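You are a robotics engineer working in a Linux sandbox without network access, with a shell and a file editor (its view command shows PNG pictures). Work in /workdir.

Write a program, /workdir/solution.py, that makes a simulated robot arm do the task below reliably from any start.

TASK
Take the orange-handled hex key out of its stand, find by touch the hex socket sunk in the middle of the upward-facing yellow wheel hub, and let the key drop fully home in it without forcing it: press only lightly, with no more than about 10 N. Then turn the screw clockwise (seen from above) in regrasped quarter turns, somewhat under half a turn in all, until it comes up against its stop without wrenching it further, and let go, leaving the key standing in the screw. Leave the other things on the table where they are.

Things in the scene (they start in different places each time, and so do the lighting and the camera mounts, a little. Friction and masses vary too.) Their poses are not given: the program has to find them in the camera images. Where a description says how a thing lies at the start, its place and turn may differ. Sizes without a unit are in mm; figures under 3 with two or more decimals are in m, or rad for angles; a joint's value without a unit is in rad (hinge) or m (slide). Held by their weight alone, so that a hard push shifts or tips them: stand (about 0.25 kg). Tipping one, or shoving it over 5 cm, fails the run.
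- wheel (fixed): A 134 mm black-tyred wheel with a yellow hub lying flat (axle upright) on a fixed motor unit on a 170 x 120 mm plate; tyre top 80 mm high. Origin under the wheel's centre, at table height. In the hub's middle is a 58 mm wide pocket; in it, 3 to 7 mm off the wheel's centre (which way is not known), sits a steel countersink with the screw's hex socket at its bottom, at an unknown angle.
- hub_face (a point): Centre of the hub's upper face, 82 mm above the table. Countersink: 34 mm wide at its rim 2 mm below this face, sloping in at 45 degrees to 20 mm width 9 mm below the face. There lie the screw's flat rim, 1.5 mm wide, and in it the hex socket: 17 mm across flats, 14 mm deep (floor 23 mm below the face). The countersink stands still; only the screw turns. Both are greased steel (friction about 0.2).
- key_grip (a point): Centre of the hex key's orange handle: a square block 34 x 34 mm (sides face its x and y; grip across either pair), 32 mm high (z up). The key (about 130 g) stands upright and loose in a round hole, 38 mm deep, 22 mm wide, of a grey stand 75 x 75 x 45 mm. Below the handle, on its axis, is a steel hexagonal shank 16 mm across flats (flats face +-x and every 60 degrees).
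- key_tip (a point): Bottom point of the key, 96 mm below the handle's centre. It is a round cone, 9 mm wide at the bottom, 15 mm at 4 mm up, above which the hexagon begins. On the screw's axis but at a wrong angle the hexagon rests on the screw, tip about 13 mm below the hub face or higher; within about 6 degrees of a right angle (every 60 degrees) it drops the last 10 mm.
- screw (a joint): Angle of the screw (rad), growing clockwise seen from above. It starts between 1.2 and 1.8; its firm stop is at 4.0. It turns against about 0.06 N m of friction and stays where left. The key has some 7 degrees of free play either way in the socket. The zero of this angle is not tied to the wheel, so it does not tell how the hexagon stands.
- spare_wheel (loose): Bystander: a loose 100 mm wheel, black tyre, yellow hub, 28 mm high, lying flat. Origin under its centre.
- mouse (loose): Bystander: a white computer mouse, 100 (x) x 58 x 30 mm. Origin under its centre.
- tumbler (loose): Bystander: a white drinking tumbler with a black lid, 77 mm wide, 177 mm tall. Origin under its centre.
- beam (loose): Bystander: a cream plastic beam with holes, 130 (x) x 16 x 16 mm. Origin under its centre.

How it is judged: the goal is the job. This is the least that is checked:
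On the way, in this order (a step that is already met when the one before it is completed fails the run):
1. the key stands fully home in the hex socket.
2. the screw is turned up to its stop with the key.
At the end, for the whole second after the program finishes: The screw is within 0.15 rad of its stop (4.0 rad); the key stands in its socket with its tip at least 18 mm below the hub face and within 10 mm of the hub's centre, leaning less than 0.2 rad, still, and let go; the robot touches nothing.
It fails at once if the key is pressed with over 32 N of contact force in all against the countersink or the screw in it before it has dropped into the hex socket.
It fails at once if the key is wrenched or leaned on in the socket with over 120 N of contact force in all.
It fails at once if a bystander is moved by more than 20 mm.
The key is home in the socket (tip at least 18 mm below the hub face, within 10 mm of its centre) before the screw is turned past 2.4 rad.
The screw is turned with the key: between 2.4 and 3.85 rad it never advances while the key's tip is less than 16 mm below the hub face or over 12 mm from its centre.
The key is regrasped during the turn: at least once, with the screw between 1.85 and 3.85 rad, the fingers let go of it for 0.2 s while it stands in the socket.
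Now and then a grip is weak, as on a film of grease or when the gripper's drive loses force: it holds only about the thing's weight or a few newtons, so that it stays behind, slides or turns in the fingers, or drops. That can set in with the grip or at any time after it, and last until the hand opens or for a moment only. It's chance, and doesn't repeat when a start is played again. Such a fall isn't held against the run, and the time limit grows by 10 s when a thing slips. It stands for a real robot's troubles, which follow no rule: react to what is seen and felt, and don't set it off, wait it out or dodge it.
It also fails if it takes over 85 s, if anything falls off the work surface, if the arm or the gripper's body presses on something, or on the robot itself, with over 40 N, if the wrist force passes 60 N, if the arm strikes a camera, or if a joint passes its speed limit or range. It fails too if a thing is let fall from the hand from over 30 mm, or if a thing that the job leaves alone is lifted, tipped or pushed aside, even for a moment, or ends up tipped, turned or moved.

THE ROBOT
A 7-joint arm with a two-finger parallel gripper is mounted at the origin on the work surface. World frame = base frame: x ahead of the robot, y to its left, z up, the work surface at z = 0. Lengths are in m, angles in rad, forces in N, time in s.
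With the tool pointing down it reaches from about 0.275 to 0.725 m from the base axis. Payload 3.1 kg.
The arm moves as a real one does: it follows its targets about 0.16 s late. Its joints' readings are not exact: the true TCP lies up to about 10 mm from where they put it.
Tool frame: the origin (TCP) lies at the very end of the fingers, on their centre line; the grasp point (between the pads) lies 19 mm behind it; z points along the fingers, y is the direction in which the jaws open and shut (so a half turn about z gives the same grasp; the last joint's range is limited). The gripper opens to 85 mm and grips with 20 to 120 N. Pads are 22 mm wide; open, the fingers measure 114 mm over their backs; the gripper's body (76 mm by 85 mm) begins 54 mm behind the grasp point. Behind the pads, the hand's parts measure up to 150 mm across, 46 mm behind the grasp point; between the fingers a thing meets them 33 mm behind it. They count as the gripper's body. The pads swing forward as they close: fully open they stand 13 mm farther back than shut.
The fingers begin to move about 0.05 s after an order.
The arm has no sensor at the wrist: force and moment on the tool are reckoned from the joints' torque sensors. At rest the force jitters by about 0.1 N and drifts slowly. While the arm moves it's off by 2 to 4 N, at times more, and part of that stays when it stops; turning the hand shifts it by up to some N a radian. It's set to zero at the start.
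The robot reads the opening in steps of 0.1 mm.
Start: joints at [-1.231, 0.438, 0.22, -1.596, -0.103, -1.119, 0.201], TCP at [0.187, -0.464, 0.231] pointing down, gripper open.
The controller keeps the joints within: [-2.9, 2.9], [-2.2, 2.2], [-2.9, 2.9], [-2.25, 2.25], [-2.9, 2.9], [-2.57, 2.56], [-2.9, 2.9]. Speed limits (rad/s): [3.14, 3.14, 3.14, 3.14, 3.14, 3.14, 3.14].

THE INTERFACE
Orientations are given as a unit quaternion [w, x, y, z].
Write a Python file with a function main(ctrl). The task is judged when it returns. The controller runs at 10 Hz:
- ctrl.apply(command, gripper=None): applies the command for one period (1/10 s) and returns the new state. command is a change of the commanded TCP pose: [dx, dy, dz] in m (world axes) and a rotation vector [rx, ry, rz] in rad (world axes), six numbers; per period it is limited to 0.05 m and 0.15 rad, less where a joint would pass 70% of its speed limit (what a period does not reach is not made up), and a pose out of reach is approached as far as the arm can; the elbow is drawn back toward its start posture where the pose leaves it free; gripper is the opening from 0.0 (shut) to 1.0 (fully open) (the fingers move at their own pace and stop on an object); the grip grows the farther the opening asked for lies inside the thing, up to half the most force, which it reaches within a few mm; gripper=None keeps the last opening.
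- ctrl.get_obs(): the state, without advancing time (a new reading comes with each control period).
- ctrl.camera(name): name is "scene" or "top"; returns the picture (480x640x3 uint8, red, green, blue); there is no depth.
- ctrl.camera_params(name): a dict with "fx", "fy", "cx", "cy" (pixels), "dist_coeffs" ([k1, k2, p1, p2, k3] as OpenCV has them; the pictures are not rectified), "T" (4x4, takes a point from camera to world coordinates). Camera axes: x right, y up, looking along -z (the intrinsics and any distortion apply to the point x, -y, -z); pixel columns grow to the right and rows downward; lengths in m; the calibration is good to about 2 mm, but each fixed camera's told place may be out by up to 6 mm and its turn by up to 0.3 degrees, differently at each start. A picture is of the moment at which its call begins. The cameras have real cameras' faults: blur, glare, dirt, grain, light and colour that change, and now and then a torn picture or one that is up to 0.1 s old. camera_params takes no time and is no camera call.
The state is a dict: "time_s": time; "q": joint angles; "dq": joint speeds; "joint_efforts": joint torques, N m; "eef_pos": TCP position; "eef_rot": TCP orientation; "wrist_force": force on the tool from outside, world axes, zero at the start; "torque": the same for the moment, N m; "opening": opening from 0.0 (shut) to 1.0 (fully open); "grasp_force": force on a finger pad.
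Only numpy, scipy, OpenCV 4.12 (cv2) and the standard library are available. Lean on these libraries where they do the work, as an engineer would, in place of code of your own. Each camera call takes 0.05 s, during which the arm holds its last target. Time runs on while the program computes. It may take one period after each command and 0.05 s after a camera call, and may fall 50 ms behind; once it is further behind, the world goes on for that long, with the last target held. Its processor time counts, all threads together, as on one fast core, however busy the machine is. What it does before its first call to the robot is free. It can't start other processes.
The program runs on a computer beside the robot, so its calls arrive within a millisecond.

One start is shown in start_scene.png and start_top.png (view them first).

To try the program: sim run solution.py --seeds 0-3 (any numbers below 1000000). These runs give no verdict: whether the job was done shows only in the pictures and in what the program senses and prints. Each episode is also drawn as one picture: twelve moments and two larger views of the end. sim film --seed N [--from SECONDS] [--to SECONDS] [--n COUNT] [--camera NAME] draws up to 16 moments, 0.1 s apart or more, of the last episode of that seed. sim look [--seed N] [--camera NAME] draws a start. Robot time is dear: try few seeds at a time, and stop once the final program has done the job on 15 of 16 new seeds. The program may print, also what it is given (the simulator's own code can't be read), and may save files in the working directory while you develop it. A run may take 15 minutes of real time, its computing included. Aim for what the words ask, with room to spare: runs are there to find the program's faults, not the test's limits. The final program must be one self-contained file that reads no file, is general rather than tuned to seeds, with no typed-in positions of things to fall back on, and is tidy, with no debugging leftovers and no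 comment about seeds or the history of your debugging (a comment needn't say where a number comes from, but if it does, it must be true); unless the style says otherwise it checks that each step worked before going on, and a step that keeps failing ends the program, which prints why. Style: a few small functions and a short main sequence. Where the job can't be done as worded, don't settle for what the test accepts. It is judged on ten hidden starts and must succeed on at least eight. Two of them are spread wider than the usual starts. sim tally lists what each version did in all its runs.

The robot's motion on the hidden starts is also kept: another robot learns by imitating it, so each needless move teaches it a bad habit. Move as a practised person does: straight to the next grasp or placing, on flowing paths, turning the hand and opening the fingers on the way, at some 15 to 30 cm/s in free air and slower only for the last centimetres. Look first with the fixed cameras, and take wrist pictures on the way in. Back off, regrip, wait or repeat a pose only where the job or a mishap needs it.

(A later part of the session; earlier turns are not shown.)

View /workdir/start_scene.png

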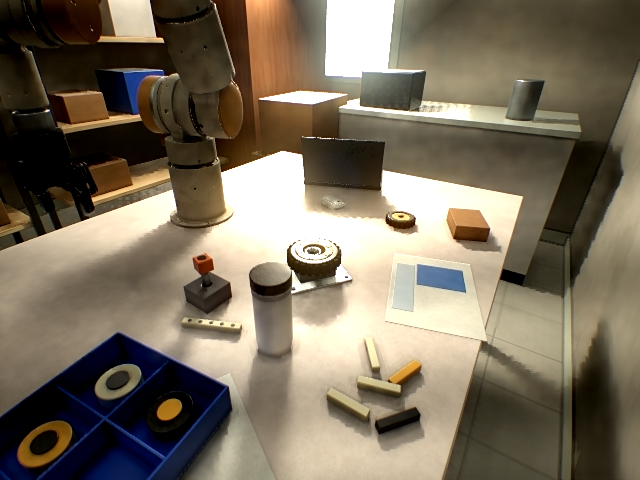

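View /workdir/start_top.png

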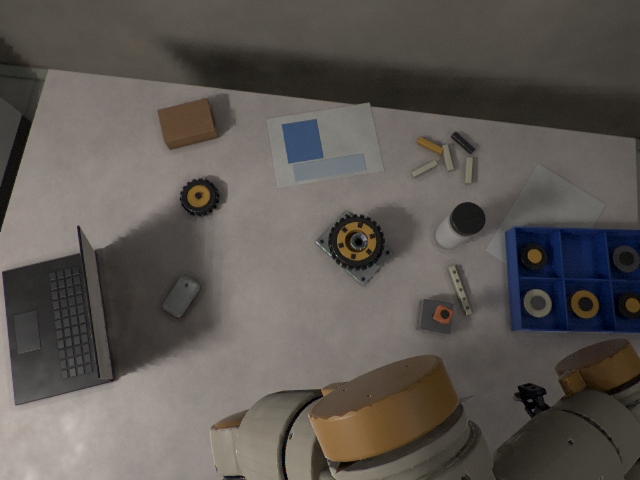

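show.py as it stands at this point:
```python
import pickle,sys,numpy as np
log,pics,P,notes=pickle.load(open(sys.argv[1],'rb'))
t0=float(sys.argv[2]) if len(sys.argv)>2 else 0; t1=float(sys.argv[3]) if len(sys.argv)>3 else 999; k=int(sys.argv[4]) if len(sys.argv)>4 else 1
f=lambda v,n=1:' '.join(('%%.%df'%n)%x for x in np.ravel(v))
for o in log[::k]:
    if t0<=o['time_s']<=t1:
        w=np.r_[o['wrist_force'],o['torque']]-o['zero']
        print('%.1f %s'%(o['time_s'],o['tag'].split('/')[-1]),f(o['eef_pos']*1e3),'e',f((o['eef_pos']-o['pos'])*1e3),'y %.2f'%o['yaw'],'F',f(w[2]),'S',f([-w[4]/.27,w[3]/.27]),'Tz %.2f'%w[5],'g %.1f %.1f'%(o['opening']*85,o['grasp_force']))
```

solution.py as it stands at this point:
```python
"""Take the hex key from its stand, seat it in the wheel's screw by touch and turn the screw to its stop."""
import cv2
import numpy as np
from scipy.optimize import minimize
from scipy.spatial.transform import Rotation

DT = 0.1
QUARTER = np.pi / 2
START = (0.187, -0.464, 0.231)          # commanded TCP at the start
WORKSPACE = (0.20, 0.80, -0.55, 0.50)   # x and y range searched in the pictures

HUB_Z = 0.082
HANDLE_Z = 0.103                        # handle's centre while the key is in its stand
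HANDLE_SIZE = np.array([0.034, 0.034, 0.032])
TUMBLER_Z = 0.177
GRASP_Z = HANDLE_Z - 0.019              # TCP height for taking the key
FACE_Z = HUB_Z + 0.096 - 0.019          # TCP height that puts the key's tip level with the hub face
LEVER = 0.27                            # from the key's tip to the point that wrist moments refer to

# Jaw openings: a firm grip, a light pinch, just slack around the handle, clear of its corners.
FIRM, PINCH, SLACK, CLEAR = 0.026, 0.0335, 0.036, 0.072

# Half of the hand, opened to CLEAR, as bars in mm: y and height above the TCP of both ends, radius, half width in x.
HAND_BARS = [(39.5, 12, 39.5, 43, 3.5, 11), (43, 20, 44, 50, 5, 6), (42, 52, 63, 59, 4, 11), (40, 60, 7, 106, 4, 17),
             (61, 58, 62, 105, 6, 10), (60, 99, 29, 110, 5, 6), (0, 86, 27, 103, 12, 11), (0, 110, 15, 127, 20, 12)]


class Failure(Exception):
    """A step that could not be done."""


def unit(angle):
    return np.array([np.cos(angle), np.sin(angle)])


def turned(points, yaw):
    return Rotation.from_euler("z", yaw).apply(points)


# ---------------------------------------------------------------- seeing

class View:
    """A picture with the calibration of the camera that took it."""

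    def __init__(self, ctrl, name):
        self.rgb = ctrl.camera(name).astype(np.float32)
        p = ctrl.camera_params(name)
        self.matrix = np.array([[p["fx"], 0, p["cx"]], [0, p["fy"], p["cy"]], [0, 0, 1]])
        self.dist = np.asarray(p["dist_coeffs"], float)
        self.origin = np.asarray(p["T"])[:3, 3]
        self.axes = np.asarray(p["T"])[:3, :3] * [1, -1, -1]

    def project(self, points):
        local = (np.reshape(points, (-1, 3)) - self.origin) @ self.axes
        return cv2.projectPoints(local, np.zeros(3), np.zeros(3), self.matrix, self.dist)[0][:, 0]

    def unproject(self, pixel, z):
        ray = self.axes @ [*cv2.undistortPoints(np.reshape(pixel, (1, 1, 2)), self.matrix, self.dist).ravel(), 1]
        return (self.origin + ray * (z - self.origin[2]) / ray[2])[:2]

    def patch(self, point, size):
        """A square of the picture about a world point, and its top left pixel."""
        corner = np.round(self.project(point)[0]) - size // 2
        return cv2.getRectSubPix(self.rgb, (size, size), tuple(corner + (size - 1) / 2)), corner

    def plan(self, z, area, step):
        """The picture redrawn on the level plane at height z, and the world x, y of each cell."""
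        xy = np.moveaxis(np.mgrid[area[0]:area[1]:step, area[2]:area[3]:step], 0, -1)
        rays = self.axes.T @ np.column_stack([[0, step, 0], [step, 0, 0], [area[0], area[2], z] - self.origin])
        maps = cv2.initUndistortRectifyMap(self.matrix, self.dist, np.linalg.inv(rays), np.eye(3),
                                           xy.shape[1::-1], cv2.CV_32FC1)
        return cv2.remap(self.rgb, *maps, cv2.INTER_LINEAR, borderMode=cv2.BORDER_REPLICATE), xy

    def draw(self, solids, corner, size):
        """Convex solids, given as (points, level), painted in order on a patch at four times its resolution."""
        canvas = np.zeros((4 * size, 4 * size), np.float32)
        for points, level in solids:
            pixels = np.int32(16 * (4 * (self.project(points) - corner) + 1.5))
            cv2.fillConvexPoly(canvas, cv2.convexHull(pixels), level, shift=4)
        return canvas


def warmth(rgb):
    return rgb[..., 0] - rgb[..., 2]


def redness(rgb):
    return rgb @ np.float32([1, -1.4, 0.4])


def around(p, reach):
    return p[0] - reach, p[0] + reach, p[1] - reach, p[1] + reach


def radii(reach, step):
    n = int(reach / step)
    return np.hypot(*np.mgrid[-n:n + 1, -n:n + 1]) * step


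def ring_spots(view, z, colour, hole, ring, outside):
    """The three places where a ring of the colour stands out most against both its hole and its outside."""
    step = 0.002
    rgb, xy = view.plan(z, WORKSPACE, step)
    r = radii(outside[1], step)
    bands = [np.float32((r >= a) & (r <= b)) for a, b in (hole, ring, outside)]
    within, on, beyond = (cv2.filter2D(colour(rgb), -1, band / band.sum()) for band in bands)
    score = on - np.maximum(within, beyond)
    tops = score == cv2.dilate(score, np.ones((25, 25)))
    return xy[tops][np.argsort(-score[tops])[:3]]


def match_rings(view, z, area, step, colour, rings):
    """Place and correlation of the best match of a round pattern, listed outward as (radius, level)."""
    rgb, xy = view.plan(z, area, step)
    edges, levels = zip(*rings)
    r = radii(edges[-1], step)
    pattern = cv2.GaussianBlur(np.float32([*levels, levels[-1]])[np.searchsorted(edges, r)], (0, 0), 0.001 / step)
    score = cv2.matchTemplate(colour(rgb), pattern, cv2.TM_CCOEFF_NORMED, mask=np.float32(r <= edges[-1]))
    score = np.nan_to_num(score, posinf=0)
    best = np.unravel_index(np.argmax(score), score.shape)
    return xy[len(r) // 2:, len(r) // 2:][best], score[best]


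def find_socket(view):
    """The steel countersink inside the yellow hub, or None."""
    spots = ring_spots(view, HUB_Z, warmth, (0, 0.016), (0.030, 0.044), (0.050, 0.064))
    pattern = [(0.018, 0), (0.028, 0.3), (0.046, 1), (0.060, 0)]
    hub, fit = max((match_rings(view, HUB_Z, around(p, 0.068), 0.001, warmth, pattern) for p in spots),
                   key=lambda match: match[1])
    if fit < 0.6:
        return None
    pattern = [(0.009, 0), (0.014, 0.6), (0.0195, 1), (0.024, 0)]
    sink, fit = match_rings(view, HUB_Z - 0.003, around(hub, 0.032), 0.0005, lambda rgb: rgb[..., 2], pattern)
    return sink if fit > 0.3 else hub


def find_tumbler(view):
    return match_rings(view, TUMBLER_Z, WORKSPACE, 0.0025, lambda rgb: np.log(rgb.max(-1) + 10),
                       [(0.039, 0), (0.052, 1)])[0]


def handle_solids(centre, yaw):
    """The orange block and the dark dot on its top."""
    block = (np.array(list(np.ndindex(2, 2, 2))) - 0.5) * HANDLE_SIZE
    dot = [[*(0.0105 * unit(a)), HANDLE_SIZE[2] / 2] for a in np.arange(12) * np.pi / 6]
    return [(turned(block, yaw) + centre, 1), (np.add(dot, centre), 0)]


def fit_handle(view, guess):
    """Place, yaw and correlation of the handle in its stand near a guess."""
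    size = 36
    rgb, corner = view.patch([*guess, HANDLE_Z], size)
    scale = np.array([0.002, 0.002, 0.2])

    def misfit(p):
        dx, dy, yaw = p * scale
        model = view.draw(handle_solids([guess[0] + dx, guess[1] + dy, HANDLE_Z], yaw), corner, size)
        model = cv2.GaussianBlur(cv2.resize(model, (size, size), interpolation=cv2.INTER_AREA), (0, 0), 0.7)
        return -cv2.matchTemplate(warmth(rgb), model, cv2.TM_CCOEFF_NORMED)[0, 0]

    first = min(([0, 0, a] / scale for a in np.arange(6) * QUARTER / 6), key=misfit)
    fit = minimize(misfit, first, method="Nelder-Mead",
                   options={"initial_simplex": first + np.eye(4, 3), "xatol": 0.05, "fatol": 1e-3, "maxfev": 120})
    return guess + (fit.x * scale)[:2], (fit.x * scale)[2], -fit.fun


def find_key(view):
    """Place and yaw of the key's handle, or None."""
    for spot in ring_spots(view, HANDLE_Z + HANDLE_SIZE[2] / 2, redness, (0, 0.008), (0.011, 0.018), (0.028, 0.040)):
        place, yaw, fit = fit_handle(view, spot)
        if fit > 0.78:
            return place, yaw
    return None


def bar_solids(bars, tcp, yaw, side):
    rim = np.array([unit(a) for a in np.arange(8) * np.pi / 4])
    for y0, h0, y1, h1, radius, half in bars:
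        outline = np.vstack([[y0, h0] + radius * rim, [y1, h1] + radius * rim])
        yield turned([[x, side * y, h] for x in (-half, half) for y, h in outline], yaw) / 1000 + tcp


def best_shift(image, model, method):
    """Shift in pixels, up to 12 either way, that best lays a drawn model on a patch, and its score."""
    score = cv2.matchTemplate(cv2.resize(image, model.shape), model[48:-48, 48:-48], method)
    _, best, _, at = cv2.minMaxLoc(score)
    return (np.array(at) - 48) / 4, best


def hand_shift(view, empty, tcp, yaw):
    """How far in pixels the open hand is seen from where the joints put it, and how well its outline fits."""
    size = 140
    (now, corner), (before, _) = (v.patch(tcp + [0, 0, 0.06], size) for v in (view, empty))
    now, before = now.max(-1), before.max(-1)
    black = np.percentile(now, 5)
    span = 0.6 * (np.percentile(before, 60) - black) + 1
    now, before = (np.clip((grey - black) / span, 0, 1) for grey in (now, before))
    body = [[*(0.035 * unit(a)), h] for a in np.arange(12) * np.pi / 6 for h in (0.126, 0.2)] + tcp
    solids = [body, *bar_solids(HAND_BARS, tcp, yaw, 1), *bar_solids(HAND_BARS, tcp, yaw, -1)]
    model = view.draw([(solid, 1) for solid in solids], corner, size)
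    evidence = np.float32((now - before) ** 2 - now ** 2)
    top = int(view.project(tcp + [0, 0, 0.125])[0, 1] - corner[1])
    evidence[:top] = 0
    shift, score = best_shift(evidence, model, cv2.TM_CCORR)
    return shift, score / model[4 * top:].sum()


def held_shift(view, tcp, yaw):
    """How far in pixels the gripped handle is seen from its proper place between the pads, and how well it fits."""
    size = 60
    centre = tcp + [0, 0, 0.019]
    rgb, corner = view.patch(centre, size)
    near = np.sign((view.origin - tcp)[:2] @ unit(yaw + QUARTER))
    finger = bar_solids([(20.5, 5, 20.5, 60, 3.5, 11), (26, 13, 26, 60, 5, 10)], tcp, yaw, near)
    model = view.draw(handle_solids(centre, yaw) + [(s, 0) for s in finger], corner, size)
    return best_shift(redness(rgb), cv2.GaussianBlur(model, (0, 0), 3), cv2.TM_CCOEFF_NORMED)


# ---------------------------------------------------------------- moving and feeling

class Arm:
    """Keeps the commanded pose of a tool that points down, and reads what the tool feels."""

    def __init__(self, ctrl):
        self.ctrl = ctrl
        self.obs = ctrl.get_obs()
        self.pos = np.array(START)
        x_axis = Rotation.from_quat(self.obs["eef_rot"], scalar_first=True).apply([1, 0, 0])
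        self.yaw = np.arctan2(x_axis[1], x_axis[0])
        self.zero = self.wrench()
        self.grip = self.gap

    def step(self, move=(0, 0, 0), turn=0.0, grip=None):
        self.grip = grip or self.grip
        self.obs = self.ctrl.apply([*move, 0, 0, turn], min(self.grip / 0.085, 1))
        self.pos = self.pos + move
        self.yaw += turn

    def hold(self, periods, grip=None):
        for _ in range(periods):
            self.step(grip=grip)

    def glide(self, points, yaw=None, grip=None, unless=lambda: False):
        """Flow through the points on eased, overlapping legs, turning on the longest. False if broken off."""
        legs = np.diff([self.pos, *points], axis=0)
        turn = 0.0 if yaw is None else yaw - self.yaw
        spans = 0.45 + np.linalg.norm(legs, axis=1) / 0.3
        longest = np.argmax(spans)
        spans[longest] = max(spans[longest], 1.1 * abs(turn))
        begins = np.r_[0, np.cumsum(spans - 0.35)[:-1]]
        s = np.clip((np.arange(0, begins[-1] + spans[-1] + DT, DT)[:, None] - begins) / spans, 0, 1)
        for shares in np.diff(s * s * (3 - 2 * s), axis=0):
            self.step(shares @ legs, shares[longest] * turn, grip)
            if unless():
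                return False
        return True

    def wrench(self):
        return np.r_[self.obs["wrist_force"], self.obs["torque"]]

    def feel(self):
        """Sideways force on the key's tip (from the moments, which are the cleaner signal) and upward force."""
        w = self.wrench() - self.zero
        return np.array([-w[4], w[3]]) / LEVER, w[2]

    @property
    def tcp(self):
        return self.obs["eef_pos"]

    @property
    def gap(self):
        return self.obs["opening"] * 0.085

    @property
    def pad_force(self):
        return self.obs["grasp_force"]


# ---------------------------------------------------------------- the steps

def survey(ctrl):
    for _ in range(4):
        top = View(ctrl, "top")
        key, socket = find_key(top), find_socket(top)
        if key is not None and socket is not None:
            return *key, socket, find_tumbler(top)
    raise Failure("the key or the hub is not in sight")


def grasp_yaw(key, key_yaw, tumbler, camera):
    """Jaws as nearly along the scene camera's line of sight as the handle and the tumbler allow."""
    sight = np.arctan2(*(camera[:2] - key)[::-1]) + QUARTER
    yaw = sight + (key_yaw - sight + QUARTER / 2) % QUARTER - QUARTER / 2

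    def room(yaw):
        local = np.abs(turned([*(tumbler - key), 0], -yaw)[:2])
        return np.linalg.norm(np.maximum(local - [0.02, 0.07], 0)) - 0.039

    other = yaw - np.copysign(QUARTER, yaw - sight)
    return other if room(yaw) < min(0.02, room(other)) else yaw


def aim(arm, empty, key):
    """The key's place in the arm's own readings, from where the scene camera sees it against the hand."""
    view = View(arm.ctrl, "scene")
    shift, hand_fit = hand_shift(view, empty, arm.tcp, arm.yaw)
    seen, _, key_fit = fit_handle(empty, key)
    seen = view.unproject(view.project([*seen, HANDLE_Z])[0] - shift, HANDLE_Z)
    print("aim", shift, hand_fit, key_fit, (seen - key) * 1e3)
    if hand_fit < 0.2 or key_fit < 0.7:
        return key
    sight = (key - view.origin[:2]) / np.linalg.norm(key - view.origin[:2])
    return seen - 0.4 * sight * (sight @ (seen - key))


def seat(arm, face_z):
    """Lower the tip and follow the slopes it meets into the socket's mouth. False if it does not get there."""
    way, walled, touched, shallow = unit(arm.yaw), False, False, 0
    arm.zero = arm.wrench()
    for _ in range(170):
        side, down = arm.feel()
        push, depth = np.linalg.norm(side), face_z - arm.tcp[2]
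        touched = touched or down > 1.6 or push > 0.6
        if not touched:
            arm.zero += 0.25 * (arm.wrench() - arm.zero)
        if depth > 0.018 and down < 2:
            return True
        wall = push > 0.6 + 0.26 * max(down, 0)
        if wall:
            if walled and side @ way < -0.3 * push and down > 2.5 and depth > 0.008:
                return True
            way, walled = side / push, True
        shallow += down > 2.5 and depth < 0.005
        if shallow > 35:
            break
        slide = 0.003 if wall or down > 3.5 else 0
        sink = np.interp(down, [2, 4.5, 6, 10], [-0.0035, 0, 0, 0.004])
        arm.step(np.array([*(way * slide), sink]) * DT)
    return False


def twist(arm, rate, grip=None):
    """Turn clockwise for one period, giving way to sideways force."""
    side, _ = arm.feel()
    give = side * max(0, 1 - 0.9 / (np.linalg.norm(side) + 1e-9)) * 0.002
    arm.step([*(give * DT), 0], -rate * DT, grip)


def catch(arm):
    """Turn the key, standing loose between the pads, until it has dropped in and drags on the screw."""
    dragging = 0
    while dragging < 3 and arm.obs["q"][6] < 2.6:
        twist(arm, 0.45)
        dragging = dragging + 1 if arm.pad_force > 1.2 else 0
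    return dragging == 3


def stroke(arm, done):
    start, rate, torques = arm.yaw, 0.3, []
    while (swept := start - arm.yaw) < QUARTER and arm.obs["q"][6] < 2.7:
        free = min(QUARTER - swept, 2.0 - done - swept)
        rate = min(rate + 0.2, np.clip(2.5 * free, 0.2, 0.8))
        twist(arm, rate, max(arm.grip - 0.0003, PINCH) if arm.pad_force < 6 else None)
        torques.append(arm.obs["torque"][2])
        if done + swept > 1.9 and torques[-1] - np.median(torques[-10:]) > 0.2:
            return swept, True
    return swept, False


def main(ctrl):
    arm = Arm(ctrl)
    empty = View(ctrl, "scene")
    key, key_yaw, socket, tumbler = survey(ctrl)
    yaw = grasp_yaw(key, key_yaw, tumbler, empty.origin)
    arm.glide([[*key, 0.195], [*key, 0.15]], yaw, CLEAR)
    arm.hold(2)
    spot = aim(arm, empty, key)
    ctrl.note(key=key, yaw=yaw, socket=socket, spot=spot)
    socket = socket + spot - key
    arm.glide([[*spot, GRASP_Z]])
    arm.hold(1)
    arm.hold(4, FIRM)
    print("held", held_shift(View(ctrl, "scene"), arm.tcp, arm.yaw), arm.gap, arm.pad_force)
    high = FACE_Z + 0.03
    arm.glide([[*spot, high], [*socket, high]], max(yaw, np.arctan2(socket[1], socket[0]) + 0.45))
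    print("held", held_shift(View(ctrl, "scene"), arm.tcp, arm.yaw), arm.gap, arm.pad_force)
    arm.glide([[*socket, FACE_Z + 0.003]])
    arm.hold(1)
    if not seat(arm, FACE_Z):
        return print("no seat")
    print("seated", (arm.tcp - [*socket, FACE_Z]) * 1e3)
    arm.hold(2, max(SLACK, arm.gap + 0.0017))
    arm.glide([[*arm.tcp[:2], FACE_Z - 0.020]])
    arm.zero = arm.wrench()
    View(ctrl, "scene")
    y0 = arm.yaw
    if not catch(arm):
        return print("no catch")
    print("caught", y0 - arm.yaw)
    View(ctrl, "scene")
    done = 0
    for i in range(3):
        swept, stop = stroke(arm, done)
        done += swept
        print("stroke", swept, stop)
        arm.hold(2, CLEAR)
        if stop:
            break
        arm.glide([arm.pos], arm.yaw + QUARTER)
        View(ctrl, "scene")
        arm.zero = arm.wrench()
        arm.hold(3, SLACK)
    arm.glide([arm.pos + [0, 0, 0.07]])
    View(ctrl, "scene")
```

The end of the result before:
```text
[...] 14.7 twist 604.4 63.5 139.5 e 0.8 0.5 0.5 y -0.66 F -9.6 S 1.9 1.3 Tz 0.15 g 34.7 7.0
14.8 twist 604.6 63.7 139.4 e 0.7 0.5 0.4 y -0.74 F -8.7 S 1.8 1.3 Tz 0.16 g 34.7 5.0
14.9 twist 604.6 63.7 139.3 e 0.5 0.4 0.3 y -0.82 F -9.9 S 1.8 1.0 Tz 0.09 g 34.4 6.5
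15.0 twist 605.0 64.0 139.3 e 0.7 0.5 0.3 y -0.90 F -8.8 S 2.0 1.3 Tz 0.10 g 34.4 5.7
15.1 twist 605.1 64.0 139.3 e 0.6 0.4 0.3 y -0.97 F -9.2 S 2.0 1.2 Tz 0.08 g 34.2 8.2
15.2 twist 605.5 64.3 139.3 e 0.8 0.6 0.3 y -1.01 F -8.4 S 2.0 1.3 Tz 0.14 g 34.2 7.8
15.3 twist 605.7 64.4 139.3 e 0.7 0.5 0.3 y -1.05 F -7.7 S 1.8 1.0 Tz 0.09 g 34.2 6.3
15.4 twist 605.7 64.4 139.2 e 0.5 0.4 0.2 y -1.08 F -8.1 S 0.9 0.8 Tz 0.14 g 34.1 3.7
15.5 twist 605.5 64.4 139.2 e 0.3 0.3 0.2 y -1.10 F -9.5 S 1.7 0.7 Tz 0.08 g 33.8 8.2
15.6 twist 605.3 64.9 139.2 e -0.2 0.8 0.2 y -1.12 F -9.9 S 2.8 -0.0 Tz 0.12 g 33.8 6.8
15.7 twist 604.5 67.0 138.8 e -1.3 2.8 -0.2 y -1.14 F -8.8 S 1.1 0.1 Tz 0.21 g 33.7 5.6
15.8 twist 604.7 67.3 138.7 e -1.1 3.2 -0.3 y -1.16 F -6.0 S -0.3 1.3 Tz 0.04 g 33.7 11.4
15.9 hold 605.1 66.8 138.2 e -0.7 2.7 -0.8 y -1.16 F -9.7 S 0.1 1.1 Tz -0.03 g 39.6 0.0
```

```bash
cd /workdir; python3 - <<'E'
s=open('solution.py').read()
s=s[:s.index("    socket = socket + spot - key")]+'''
    y = unit(yaw + QUARTER)
    arm.glide([[*spot, GRASP_Z]])
    for off, slow in [(0,1),(-4,1),(-8,1),(-8,0),(-12,1),(-5,0),(-2,0)]:
        arm.glide([[*(spot + y * off / 1000), GRASP_Z]], grip=0.056)
        arm.hold(2); arm.zero = arm.wrench(); out=[]
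        for g in ([0.05,0.046,0.042,0.039,0.037,0.0355,0.0345,0.0335,0.032,FIRM,FIRM] if slow else [FIRM]*5):
            arm.step(grip=g); side,down=arm.feel()
            out.append('%.1f/%.1fN/S%.1f/F%.0f'%(arm.gap*1e3,arm.pad_force,side@y,down))
        print(off,'%.1f'%((arm.tcp[:2]-spot)@y*1e3),' '.join(out))
        arm.hold(1,0.056)
'''
open('dev.py','w').write(s+open('wrap.py').read().replace('data/r_','data/x_'))
E
sim run dev.py --seeds 1
```

```text
seed 1: ran (16.57 s, 0.12 s of it while the program computed)
  peaks (forces smoothed over 0.04 s; joint_speed as a share of its limit): {'wrist_N': 7.25, 'joint_speed': 0.27}
  printed:
    aim [-1.25  2.5 ] 0.84146345 0.9486573934555054 [ 3.07834066 -2.93880528]
    0 -1.1 50.8/0.0N/S-0.2/F-0 46.3/0.1N/S-0.2/F0 42.2/0.5N/S-1.0/F2 39.1/0.4N/S-0.9/F2 37.5/19.4N/S-1.8/F3 36.4/45.1N/S-2.4/F5 36.0/59.1N/S-3.0/F8 36.0/59.1N/S-2.7/F8 36.0/59.1N/S-2.6/F8 36.0/59.0N/S-2.6/F9 36.0/59.0N/S-2.4/F9
    -4 -4.5 50.8/0.0N/S0.0/F-0 46.3/0.0N/S-0.1/F0 42.2/0.0N/S-0.1/F0 39.1/0.0N/S-0.0/F0 37.2/3.7N/S-0.5/F1 36.0/24.6N/S-0.8/F2 35.4/43.1N/S-1.2/F2 34.9/59.3N/S-1.4/F4 34.9/59.8N/S-1.8/F5 34.9/60.1N/S-2.0/F6 34.9/60.2N/S-2.1/F6
    -8 -8.3 50.8/0.0N/S-0.0/F0 46.3/0.0N/S0.0/F0 42.2/0.0N/S0.0/F0 39.1/0.0N/S0.1/F0 37.1/0.0N/S0.1/F-0 35.6/5.0N/S-0.5/F1 34.9/19.9N/S-0.4/F0 34.4/39.3N/S-0.7/F1 33.8/58.2N/S-1.2/F2 33.8/58.4N/S-1.1/F3 33.8/58.5N/S-1.2/F4
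    -8 -8.0 50.2/0.0N/S0.1/F-0 35.4/7.8N/S-0.7/F2 33.8/58.5N/S0.4/F4 33.8/59.1N/S-0.5/F3 33.8/59.3N/S-0.9/F2
    -12 -12.3 50.8/0.0N/S0.0/F-0 46.3/0.0N/S0.0/F-0 42.2/0.0N/S0.1/F-0 39.1/0.0N/S0.1/F-0 37.1/0.0N/S0.1/F-0 35.5/0.1N/S-0.1/F-0 34.6/0.5N/S-0.1/F-0 33.8/18.1N/S-0.2/F-1 33.2/59.2N/S-0.5/F2 33.2/59.3N/S-0.2/F2 33.2/59.2N/S-0.4/F2
    -5 -5.4 50.2/1.0N/S-1.0/F1 35.5/24.0N/S-2.2/F7 34.4/59.7N/S-0.0/F2 34.4/60.2N/S-0.6/F2 34.4/60.3N/S-0.9/F1
    -2 -2.8 50.2/0.0N/S-0.0/F-0 35.7/43.2N/S-3.3/F10 35.0/60.8N/S-1.1/F8 35.0/61.1N/S-1.6/F6 35.0/61.1N/S-1.6/F6
    data/x_2465333.pkl
seed 1 drawn, picture: /workdir/pics/film_10_1.png
1 run
```

```bash
cd /workdir; python3 show.py data/r_2579627.pkl 17.9 19.2;python3 show.py data/r_2579627.pkl 21.2 22.9; echo;  python3 show.py data/r_2709924.pkl 7.5 17.3 3; python3 show.py data/r_2709924.pkl 17.3 19; python3 show.py data/r_2709924.pkl 23.2 26.8
```

```text
18.0 hold 605.6 63.1 139.3 e -0.3 -1.0 0.3 y 0.41 F -0.0 S -0.0 0.0 Tz 0.03 g 66.2 0.0
18.1 hold 605.6 61.1 139.3 e -0.2 -3.0 0.3 y 0.41 F 0.8 S 0.1 -0.3 Tz 0.03 g 51.8 0.0
18.2 hold 605.1 60.0 139.7 e -0.7 -4.2 0.7 y 0.41 F 0.3 S 0.8 -4.9 Tz 0.10 g 38.2 56.3
18.3 twist 605.7 60.4 140.2 e -0.3 -2.9 1.2 y 0.36 F -1.7 S 1.0 -6.6 Tz 0.10 g 38.2 58.0
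18.4 twist 606.1 60.6 141.7 e -0.1 -1.6 2.7 y 0.29 F -1.8 S 0.3 -6.2 Tz 0.05 g 38.2 58.5
18.5 twist 606.4 60.4 142.3 e 0.2 -0.7 3.3 y 0.22 F -1.7 S 0.2 -4.0 Tz 0.02 g 38.2 58.2
18.6 twist 606.7 60.3 142.3 e 0.5 -0.2 3.3 y 0.16 F -1.4 S 0.1 -2.4 Tz 0.06 g 38.2 58.2
18.7 twist 607.0 60.3 142.2 e 0.7 0.1 3.2 y 0.12 F -0.2 S 0.2 -1.2 Tz 0.11 g 38.2 57.9
18.8 twist 607.1 60.4 142.2 e 0.8 0.3 3.2 y 0.08 F -1.3 S 0.7 -0.6 Tz 0.04 g 38.2 57.6
18.9 twist 607.2 60.5 142.2 e 0.9 0.4 3.2 y 0.06 F -0.7 S 0.8 -0.5 Tz 0.09 g 38.2 57.4
19.0 twist 607.4 60.5 142.0 e 1.1 0.4 3.0 y 0.04 F 2.8 S 0.6 -0.3 Tz 0.02 g 38.2 57.5
19.1 twist 607.5 60.6 141.3 e 1.2 0.4 2.3 y 0.02 F 3.2 S 1.1 0.2 Tz 0.04 g 38.2 57.4
19.2 twist 607.3 60.6 140.5 e 1.0 0.5 1.5 y -0.00 F 3.3 S 1.5 0.3 Tz 0.02 g 38.2 56.9
21.3 twist 609.6 61.3 139.7 e 2.1 0.9 0.7 y -0.42 F 6.1 S 1.1 -0.3 Tz 0.03 g 38.2 57.3
21.4 twist 609.7 61.2 139.7 e 2.2 0.9 0.7 y -0.44 F 5.8 S 1.0 -0.2 Tz 0.09 g 38.2 57.3
21.5 twist 609.8 61.3 139.6 e 2.3 0.9 0.6 y -0.46 F 6.8 S 0.8 -0.3 Tz 0.07 g 38.2 57.3
21.6 twist 609.9 61.2 139.7 e 2.4 0.9 0.7 y -0.48 F 6.3 S 1.0 -0.2 Tz 0.07 g 38.2 57.4
21.7 twist 610.0 61.2 139.7 e 2.4 0.9 0.7 y -0.50 F 6.8 S 1.0 -0.5 Tz 0.08 g 38.2 57.3
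21.8 twist 610.1 61.3 139.7 e 2.5 1.0 0.7 y -0.52 F 6.3 S 1.2 -0.3 Tz 0.08 g 38.2 57.2
21.9 twist 610.2 61.3 139.7 e 2.5 1.0 0.7 y -0.54 F 5.7 S 1.3 -0.0 Tz 0.12 g 38.2 57.2
22.0 twist 610.3 61.2 139.6 e 2.5 1.0 0.6 y -0.56 F 5.9 S 1.2 -0.1 Tz 0.15 g 38.2 57.2
22.1 twist 610.4 61.2 139.6 e 2.5 1.0 0.6 y -0.58 F 5.1 S 1.4 0.1 Tz 0.17 g 38.2 57.1
22.2 twist 610.4 61.3 139.7 e 2.5 1.0 0.7 y -0.60 F 6.0 S 1.5 -0.5 Tz 0.07 g 38.2 57.0
22.3 twist 610.5 61.3 139.6 e 2.5 1.0 0.6 y -0.62 F 6.3 S 1.5 -0.6 Tz 0.17 g 38.2 58.0
22.4 twist 610.7 61.2 139.6 e 2.5 1.0 0.6 y -0.64 F 5.5 S 1.7 -0.4 Tz 0.28 g 38.2 58.8
22.5 twist 610.8 61.1 139.6 e 2.5 1.0 0.6 y -0.66 F 5.1 S 2.1 -0.2 Tz 0.29 g 38.2 59.4
22.6 twist 611.0 61.0 139.7 e 2.4 0.9 0.7 y -0.68 F 4.8 S 2.1 -0.3 Tz 0.39 g 38.2 60.1
22.7 hold 610.1 61.2 138.9 e 1.5 1.1 -0.1 y -0.68 F -0.7 S 0.0 0.4 Tz 0.04 g 44.1 0.0
22.8 hold 609.0 61.1 138.7 e 0.5 1.0 -0.3 y -0.68 F 0.7 S -0.4 0.1 Tz 0.04 g 58.7 0.0
22.9 glide 608.5 61.0 138.6 e -0.1 0.9 -4.5 y -0.68 F 0.2 S -0.4 0.1 Tz 0.05 g 71.5 0.0

7.7 seat 530.8 75.8 158.9 e 0.2 0.4 0.8 y 0.59 F 0.1 S 0.0 -0.0 Tz -0.02 g 33.7 58.4
8.0 seat 530.8 75.9 157.9 e 0.2 0.4 0.8 y 0.59 F -0.1 S 0.1 0.0 Tz -0.00 g 33.7 58.4
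8.3 seat 530.8 75.8 156.9 e 0.2 0.4 0.8 y 0.59 F -0.2 S -0.0 -0.0 Tz -0.01 g 33.7 58.4
8.6 seat 530.8 75.9 155.8 e 0.2 0.4 0.8 y 0.59 F -0.6 S -0.1 0.0 Tz 0.03 g 33.7 58.4
8.9 seat 530.8 75.8 154.8 e 0.2 0.4 0.8 y 0.59 F -0.4 S -0.1 0.1 Tz 0.02 g 33.7 58.4
9.2 seat 530.8 75.8 153.7 e 0.2 0.4 0.8 y 0.59 F 0.1 S -0.1 0.1 Tz 0.02 g 33.7 58.4
9.5 seat 530.8 75.8 152.6 e 0.2 0.4 0.8 y 0.59 F 0.1 S -0.1 0.0 Tz 0.01 g 33.7 58.4
9.8 seat 530.8 75.8 151.6 e 0.2 0.4 0.8 y 0.59 F 0.5 S 0.1 -0.0 Tz -0.01 g 33.7 58.4
10.1 seat 530.8 75.8 150.6 e 0.2 0.4 0.8 y 0.59 F 0.3 S -0.0 -0.0 Tz 0.02 g 33.7 58.4
10.4 seat 530.9 75.6 149.7 e 0.3 0.2 1.0 y 0.59 F 2.9 S -0.6 -0.4 Tz -0.02 g 33.7 58.6
10.7 seat 531.3 75.5 149.4 e 0.1 -0.2 0.8 y 0.59 F 7.5 S -1.4 -0.9 Tz 0.01 g 33.7 59.1
11.0 seat 532.3 76.0 149.5 e 0.4 -0.2 0.4 y 0.59 F 7.7 S -2.9 -1.5 Tz 0.02 g 33.7 58.8
11.3 seat 532.5 76.1 149.6 e 1.4 0.3 0.2 y 0.59 F 5.3 S -2.4 -2.1 Tz -0.02 g 33.7 59.0
11.6 seat 532.0 75.9 149.6 e 1.5 0.8 0.3 y 0.59 F 3.7 S -1.4 -2.4 Tz -0.00 g 33.7 59.7
11.9 seat 531.5 75.5 149.6 e 1.4 1.2 0.8 y 0.59 F 2.4 S -0.8 -1.6 Tz -0.02 g 33.7 59.7
12.2 seat 530.7 74.8 149.4 e 0.9 1.0 1.5 y 0.59 F 3.4 S -0.0 0.4 Tz 0.02 g 33.7 58.7
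12.5 seat 530.2 74.3 149.0 e 0.8 1.0 1.2 y 0.59 F 5.5 S -0.1 0.8 Tz -0.00 g 33.7 58.5
12.8 seat 528.9 73.4 147.8 e -0.1 0.5 0.5 y 0.59 F -1.2 S -0.1 -0.1 Tz -0.02 g 33.7 58.6
13.1 seat 529.2 73.2 147.2 e 0.1 0.3 0.8 y 0.59 F -1.0 S -0.3 -0.3 Tz -0.00 g 33.7 58.8
13.4 seat 529.1 72.7 146.2 e 0.4 0.4 0.9 y 0.59 F 0.4 S -0.4 -1.4 Tz -0.02 g 33.7 59.5
13.7 seat 529.1 72.3 145.8 e 0.6 0.9 0.9 y 0.59 F 7.8 S -1.4 -0.1 Tz 0.01 g 33.7 58.8
14.0 seat 528.9 72.0 145.7 e 0.6 1.4 0.2 y 0.59 F 7.9 S -1.3 0.7 Tz 0.03 g 33.7 58.4
14.3 seat 528.7 71.8 145.7 e 0.6 2.0 -0.3 y 0.59 F 7.1 S -0.9 1.1 Tz 0.04 g 33.7 58.2
14.6 seat 528.5 71.4 145.6 e 0.7 2.6 -0.6 y 0.59 F 5.7 S -0.6 1.4 Tz 0.05 g 33.7 58.0
14.9 seat 528.0 71.0 145.5 e 0.4 3.0 -0.7 y 0.59 F 6.1 S -0.1 1.9 Tz 0.04 g 33.7 58.0
15.2 seat 527.1 70.1 144.8 e -0.7 2.2 -0.8 y 0.59 F -1.1 S 0.9 0.7 Tz 0.00 g 33.7 58.8
15.5 seat 527.2 69.8 144.8 e -1.1 1.2 0.3 y 0.59 F -1.1 S 0.5 1.0 Tz -0.02 g 33.7 58.4
15.8 seat 527.5 69.7 144.8 e -1.1 0.3 1.3 y 0.59 F -0.8 S 0.1 1.7 Tz -0.01 g 33.7 58.2
16.1 seat 528.3 69.8 143.2 e -0.3 -0.4 0.7 y 0.59 F -0.4 S -0.8 2.3 Tz -0.02 g 33.7 58.1
16.4 seat 528.6 69.9 142.2 e 0.3 -1.2 0.8 y 0.59 F 0.7 S -1.9 3.2 Tz 0.00 g 33.6 58.0
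16.7 seat 529.3 71.1 141.8 e 1.6 -0.6 1.4 y 0.59 F -0.4 S -1.8 -0.1 Tz -0.02 g 33.7 60.3
17.0 seat 528.7 71.5 140.7 e 1.9 0.2 1.4 y 0.59 F -0.0 S -0.5 -1.2 Tz 0.02 g 33.7 61.8
17.3 glide 527.8 71.8 140.0 e 0.8 0.4 0.7 y 0.59 F 1.2 S 0.3 0.3 Tz 0.02 g 36.0 0.0
17.4 glide 527.8 71.5 140.0 e 0.4 -0.1 0.8 y 0.59 F 1.6 S 0.2 0.4 Tz 0.02 g 36.0 0.0
17.5 glide 527.5 71.5 139.4 e -0.2 -0.2 0.3 y 0.59 F 1.2 S 0.2 0.3 Tz 0.01 g 36.0 0.1
17.6 glide 527.3 71.5 139.0 e -0.7 -0.4 -0.1 y 0.59 F 1.0 S 0.2 0.3 Tz 0.02 g 36.0 0.1
17.7 glide 527.2 71.5 138.6 e -0.9 -0.4 -0.4 y 0.59 F 1.3 S 0.3 0.2 Tz -0.01 g 36.0 0.1
17.8 twist 527.3 71.5 138.5 e -0.7 -0.3 -0.5 y 0.55 F -0.2 S 0.0 -0.1 Tz 0.01 g 36.0 0.2
17.9 twist 528.1 72.5 138.7 e 0.1 0.7 -0.3 y 0.50 F -1.3 S 0.1 -0.3 Tz 0.00 g 36.0 0.9
18.0 twist 528.7 72.5 139.0 e 0.6 0.6 -0.0 y 0.46 F -0.8 S -0.1 -0.1 Tz -0.00 g 36.0 0.2
18.1 twist 528.8 72.6 138.9 e 0.8 0.8 -0.1 y 0.41 F -0.2 S 0.2 -0.3 Tz -0.00 g 36.0 0.5
18.2 twist 529.0 72.7 138.9 e 0.9 0.9 -0.1 y 0.37 F -0.4 S 0.7 -0.5 Tz -0.00 g 36.0 1.2
18.3 twist 528.9 72.7 139.0 e 0.8 0.8 -0.0 y 0.32 F -0.2 S 0.6 -0.2 Tz 0.03 g 36.0 1.3
18.4 twist 528.9 72.7 139.0 e 0.9 0.9 -0.0 y 0.28 F -1.2 S 0.2 -0.4 Tz -0.00 g 36.0 1.3
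18.5 twist 528.9 72.7 139.0 e 0.9 0.9 0.0 y 0.23 F -0.6 S 0.3 -0.3 Tz -0.01 g 36.0 1.4
18.7 twist 529.0 72.8 139.0 e 0.9 1.0 0.0 y 0.18 F -0.5 S 0.1 0.4 Tz 0.10 g 35.7 2.5
18.8 twist 529.0 73.0 139.0 e 0.9 1.1 0.0 y 0.11 F -0.4 S 0.2 0.7 Tz 0.04 g 35.5 4.2
18.9 twist 529.1 73.2 139.1 e 1.1 1.3 0.1 y 0.03 F 0.3 S 0.4 1.4 Tz 0.06 g 35.2 6.5
19.0 twist 529.2 73.2 139.1 e 1.1 1.3 0.1 y -0.05 F 0.4 S 0.5 1.0 Tz 0.02 g 35.2 4.7
23.2 hold 536.4 78.4 139.5 e -0.0 -0.7 0.5 y 0.23 F -0.0 S -0.1 0.2 Tz 0.04 g 66.2 0.0
23.3 hold 536.5 77.2 139.6 e 0.1 -1.8 0.6 y 0.23 F 0.4 S 0.1 0.1 Tz -0.00 g 51.8 0.0
23.4 hold 535.5 75.6 139.6 e -0.9 -3.4 0.6 y 0.23 F 6.7 S -1.3 -3.6 Tz 0.00 g 37.2 14.6
23.5 twist 535.6 75.6 140.1 e -0.6 -2.9 1.1 y 0.18 F -3.7 S -0.7 -5.3 Tz 0.02 g 36.5 26.5
23.6 twist 535.9 75.9 141.2 e -0.2 -1.8 2.2 y 0.11 F -3.3 S -0.9 -6.5 Tz 0.04 g 36.5 28.0
23.7 twist 535.8 75.8 141.2 e -0.1 -0.7 2.2 y 0.03 F -2.4 S -0.6 -4.5 Tz 0.11 g 36.5 27.1
23.8 twist 536.1 75.7 141.2 e 0.2 -0.1 2.2 y -0.02 F -2.1 S -0.6 -3.1 Tz 0.06 g 36.5 26.5
23.9 twist 536.2 75.6 141.2 e 0.4 0.3 2.2 y -0.07 F -2.2 S -0.1 -1.9 Tz 0.03 g 36.5 26.0
24.0 twist 536.3 75.6 141.2 e 0.6 0.5 2.2 y -0.10 F -1.9 S 0.5 -1.1 Tz 0.04 g 36.5 25.8
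24.1 twist 536.4 75.6 141.2 e 0.7 0.5 2.2 y -0.12 F -3.3 S 0.7 -0.4 Tz 0.08 g 36.5 25.6
24.2 twist 536.7 75.5 141.1 e 0.9 0.5 2.1 y -0.14 F 1.3 S 0.1 -0.5 Tz 0.04 g 36.5 26.0
24.3 twist 537.0 75.5 140.8 e 1.3 0.4 1.8 y -0.16 F 4.0 S 0.2 -0.4 Tz 0.07 g 36.5 26.3
24.4 twist 537.0 75.6 140.2 e 1.2 0.5 1.2 y -0.18 F 4.1 S 0.6 -0.4 Tz 0.07 g 36.5 26.0
24.5 twist 536.8 75.7 139.8 e 1.1 0.6 0.8 y -0.20 F 5.4 S 1.0 -0.3 Tz 0.04 g 36.5 25.8
24.6 twist 537.0 75.7 139.8 e 1.2 0.7 0.8 y -0.22 F 6.7 S 0.8 -0.3 Tz 0.04 g 36.5 25.9
24.7 twist 537.1 75.8 139.8 e 1.3 0.7 0.8 y -0.24 F 6.3 S 0.6 -0.3 Tz 0.02 g 36.5 26.0
24.8 twist 537.1 75.8 139.8 e 1.3 0.7 0.8 y -0.26 F 5.8 S 0.6 -0.2 Tz 0.05 g 36.5 26.0
24.9 twist 537.2 75.9 139.8 e 1.4 0.8 0.8 y -0.28 F 6.2 S 0.6 -0.2 Tz 0.05 g 36.5 26.0
25.0 twist 537.3 75.9 139.8 e 1.5 0.8 0.8 y -0.30 F 6.5 S 0.8 0.0 Tz 0.08 g 36.5 26.0
25.1 twist 537.3 75.9 139.8 e 1.5 0.8 0.8 y -0.32 F 6.6 S 0.7 -0.0 Tz 0.09 g 36.5 26.0
25.2 twist 537.4 76.0 139.8 e 1.6 0.9 0.8 y -0.34 F 6.4 S 0.9 -0.1 Tz 0.06 g 36.5 26.0
25.3 twist 537.4 76.0 139.8 e 1.7 0.9 0.8 y -0.36 F 6.4 S 0.8 -0.4 Tz 0.02 g 36.5 26.0
25.4 twist 537.5 76.0 139.8 e 1.7 0.9 0.8 y -0.38 F 6.4 S 0.9 -0.3 Tz 0.04 g 36.5 26.0
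25.5 twist 537.6 76.1 139.8 e 1.8 1.0 0.8 y -0.40 F 5.9 S 0.9 -0.3 Tz 0.04 g 36.5 26.0
25.6 twist 537.6 76.0 139.8 e 1.8 1.0 0.8 y -0.42 F 5.9 S 0.9 -0.3 Tz 0.02 g 36.5 26.0
25.7 twist 537.7 76.1 139.8 e 1.9 1.0 0.8 y -0.44 F 7.2 S 1.1 -0.5 Tz 0.03 g 36.5 26.0
25.8 twist 537.8 76.1 139.8 e 1.9 1.1 0.8 y -0.46 F 6.3 S 1.1 -0.3 Tz 0.07 g 36.5 26.0
25.9 twist 537.9 76.1 139.8 e 2.0 1.1 0.8 y -0.48 F 6.9 S 1.0 -0.4 Tz 0.04 g 36.5 26.0
26.0 twist 538.0 76.1 139.8 e 2.1 1.1 0.8 y -0.50 F 5.9 S 0.8 -0.3 Tz 0.04 g 36.5 26.1
26.1 twist 538.1 76.0 139.7 e 2.2 1.0 0.7 y -0.52 F 5.9 S 1.0 -0.4 Tz 0.15 g 36.5 27.6
26.2 twist 538.2 76.0 139.7 e 2.2 1.0 0.7 y -0.54 F 5.2 S 1.1 -0.6 Tz 0.19 g 36.5 28.5
26.3 twist 538.3 75.9 139.7 e 2.3 1.0 0.7 y -0.56 F 5.2 S 1.2 -0.8 Tz 0.22 g 36.5 29.4
26.4 twist 538.5 75.9 139.8 e 2.3 1.0 0.8 y -0.58 F 5.9 S 1.5 -1.2 Tz 0.29 g 36.5 30.3
26.5 hold 537.8 76.1 139.2 e 1.6 1.2 0.2 y -0.58 F -0.5 S 0.2 0.3 Tz 0.01 g 42.4 0.0
26.6 hold 536.9 76.1 138.9 e 0.7 1.2 -0.1 y -0.58 F 0.6 S 0.3 0.2 Tz 0.01 g 57.0 0.0
26.7 glide 536.2 76.0 138.8 e 0.1 1.0 -4.2 y -0.58 F 0.1 S 0.2 0.0 Tz -0.02 g 70.9 0.0
```

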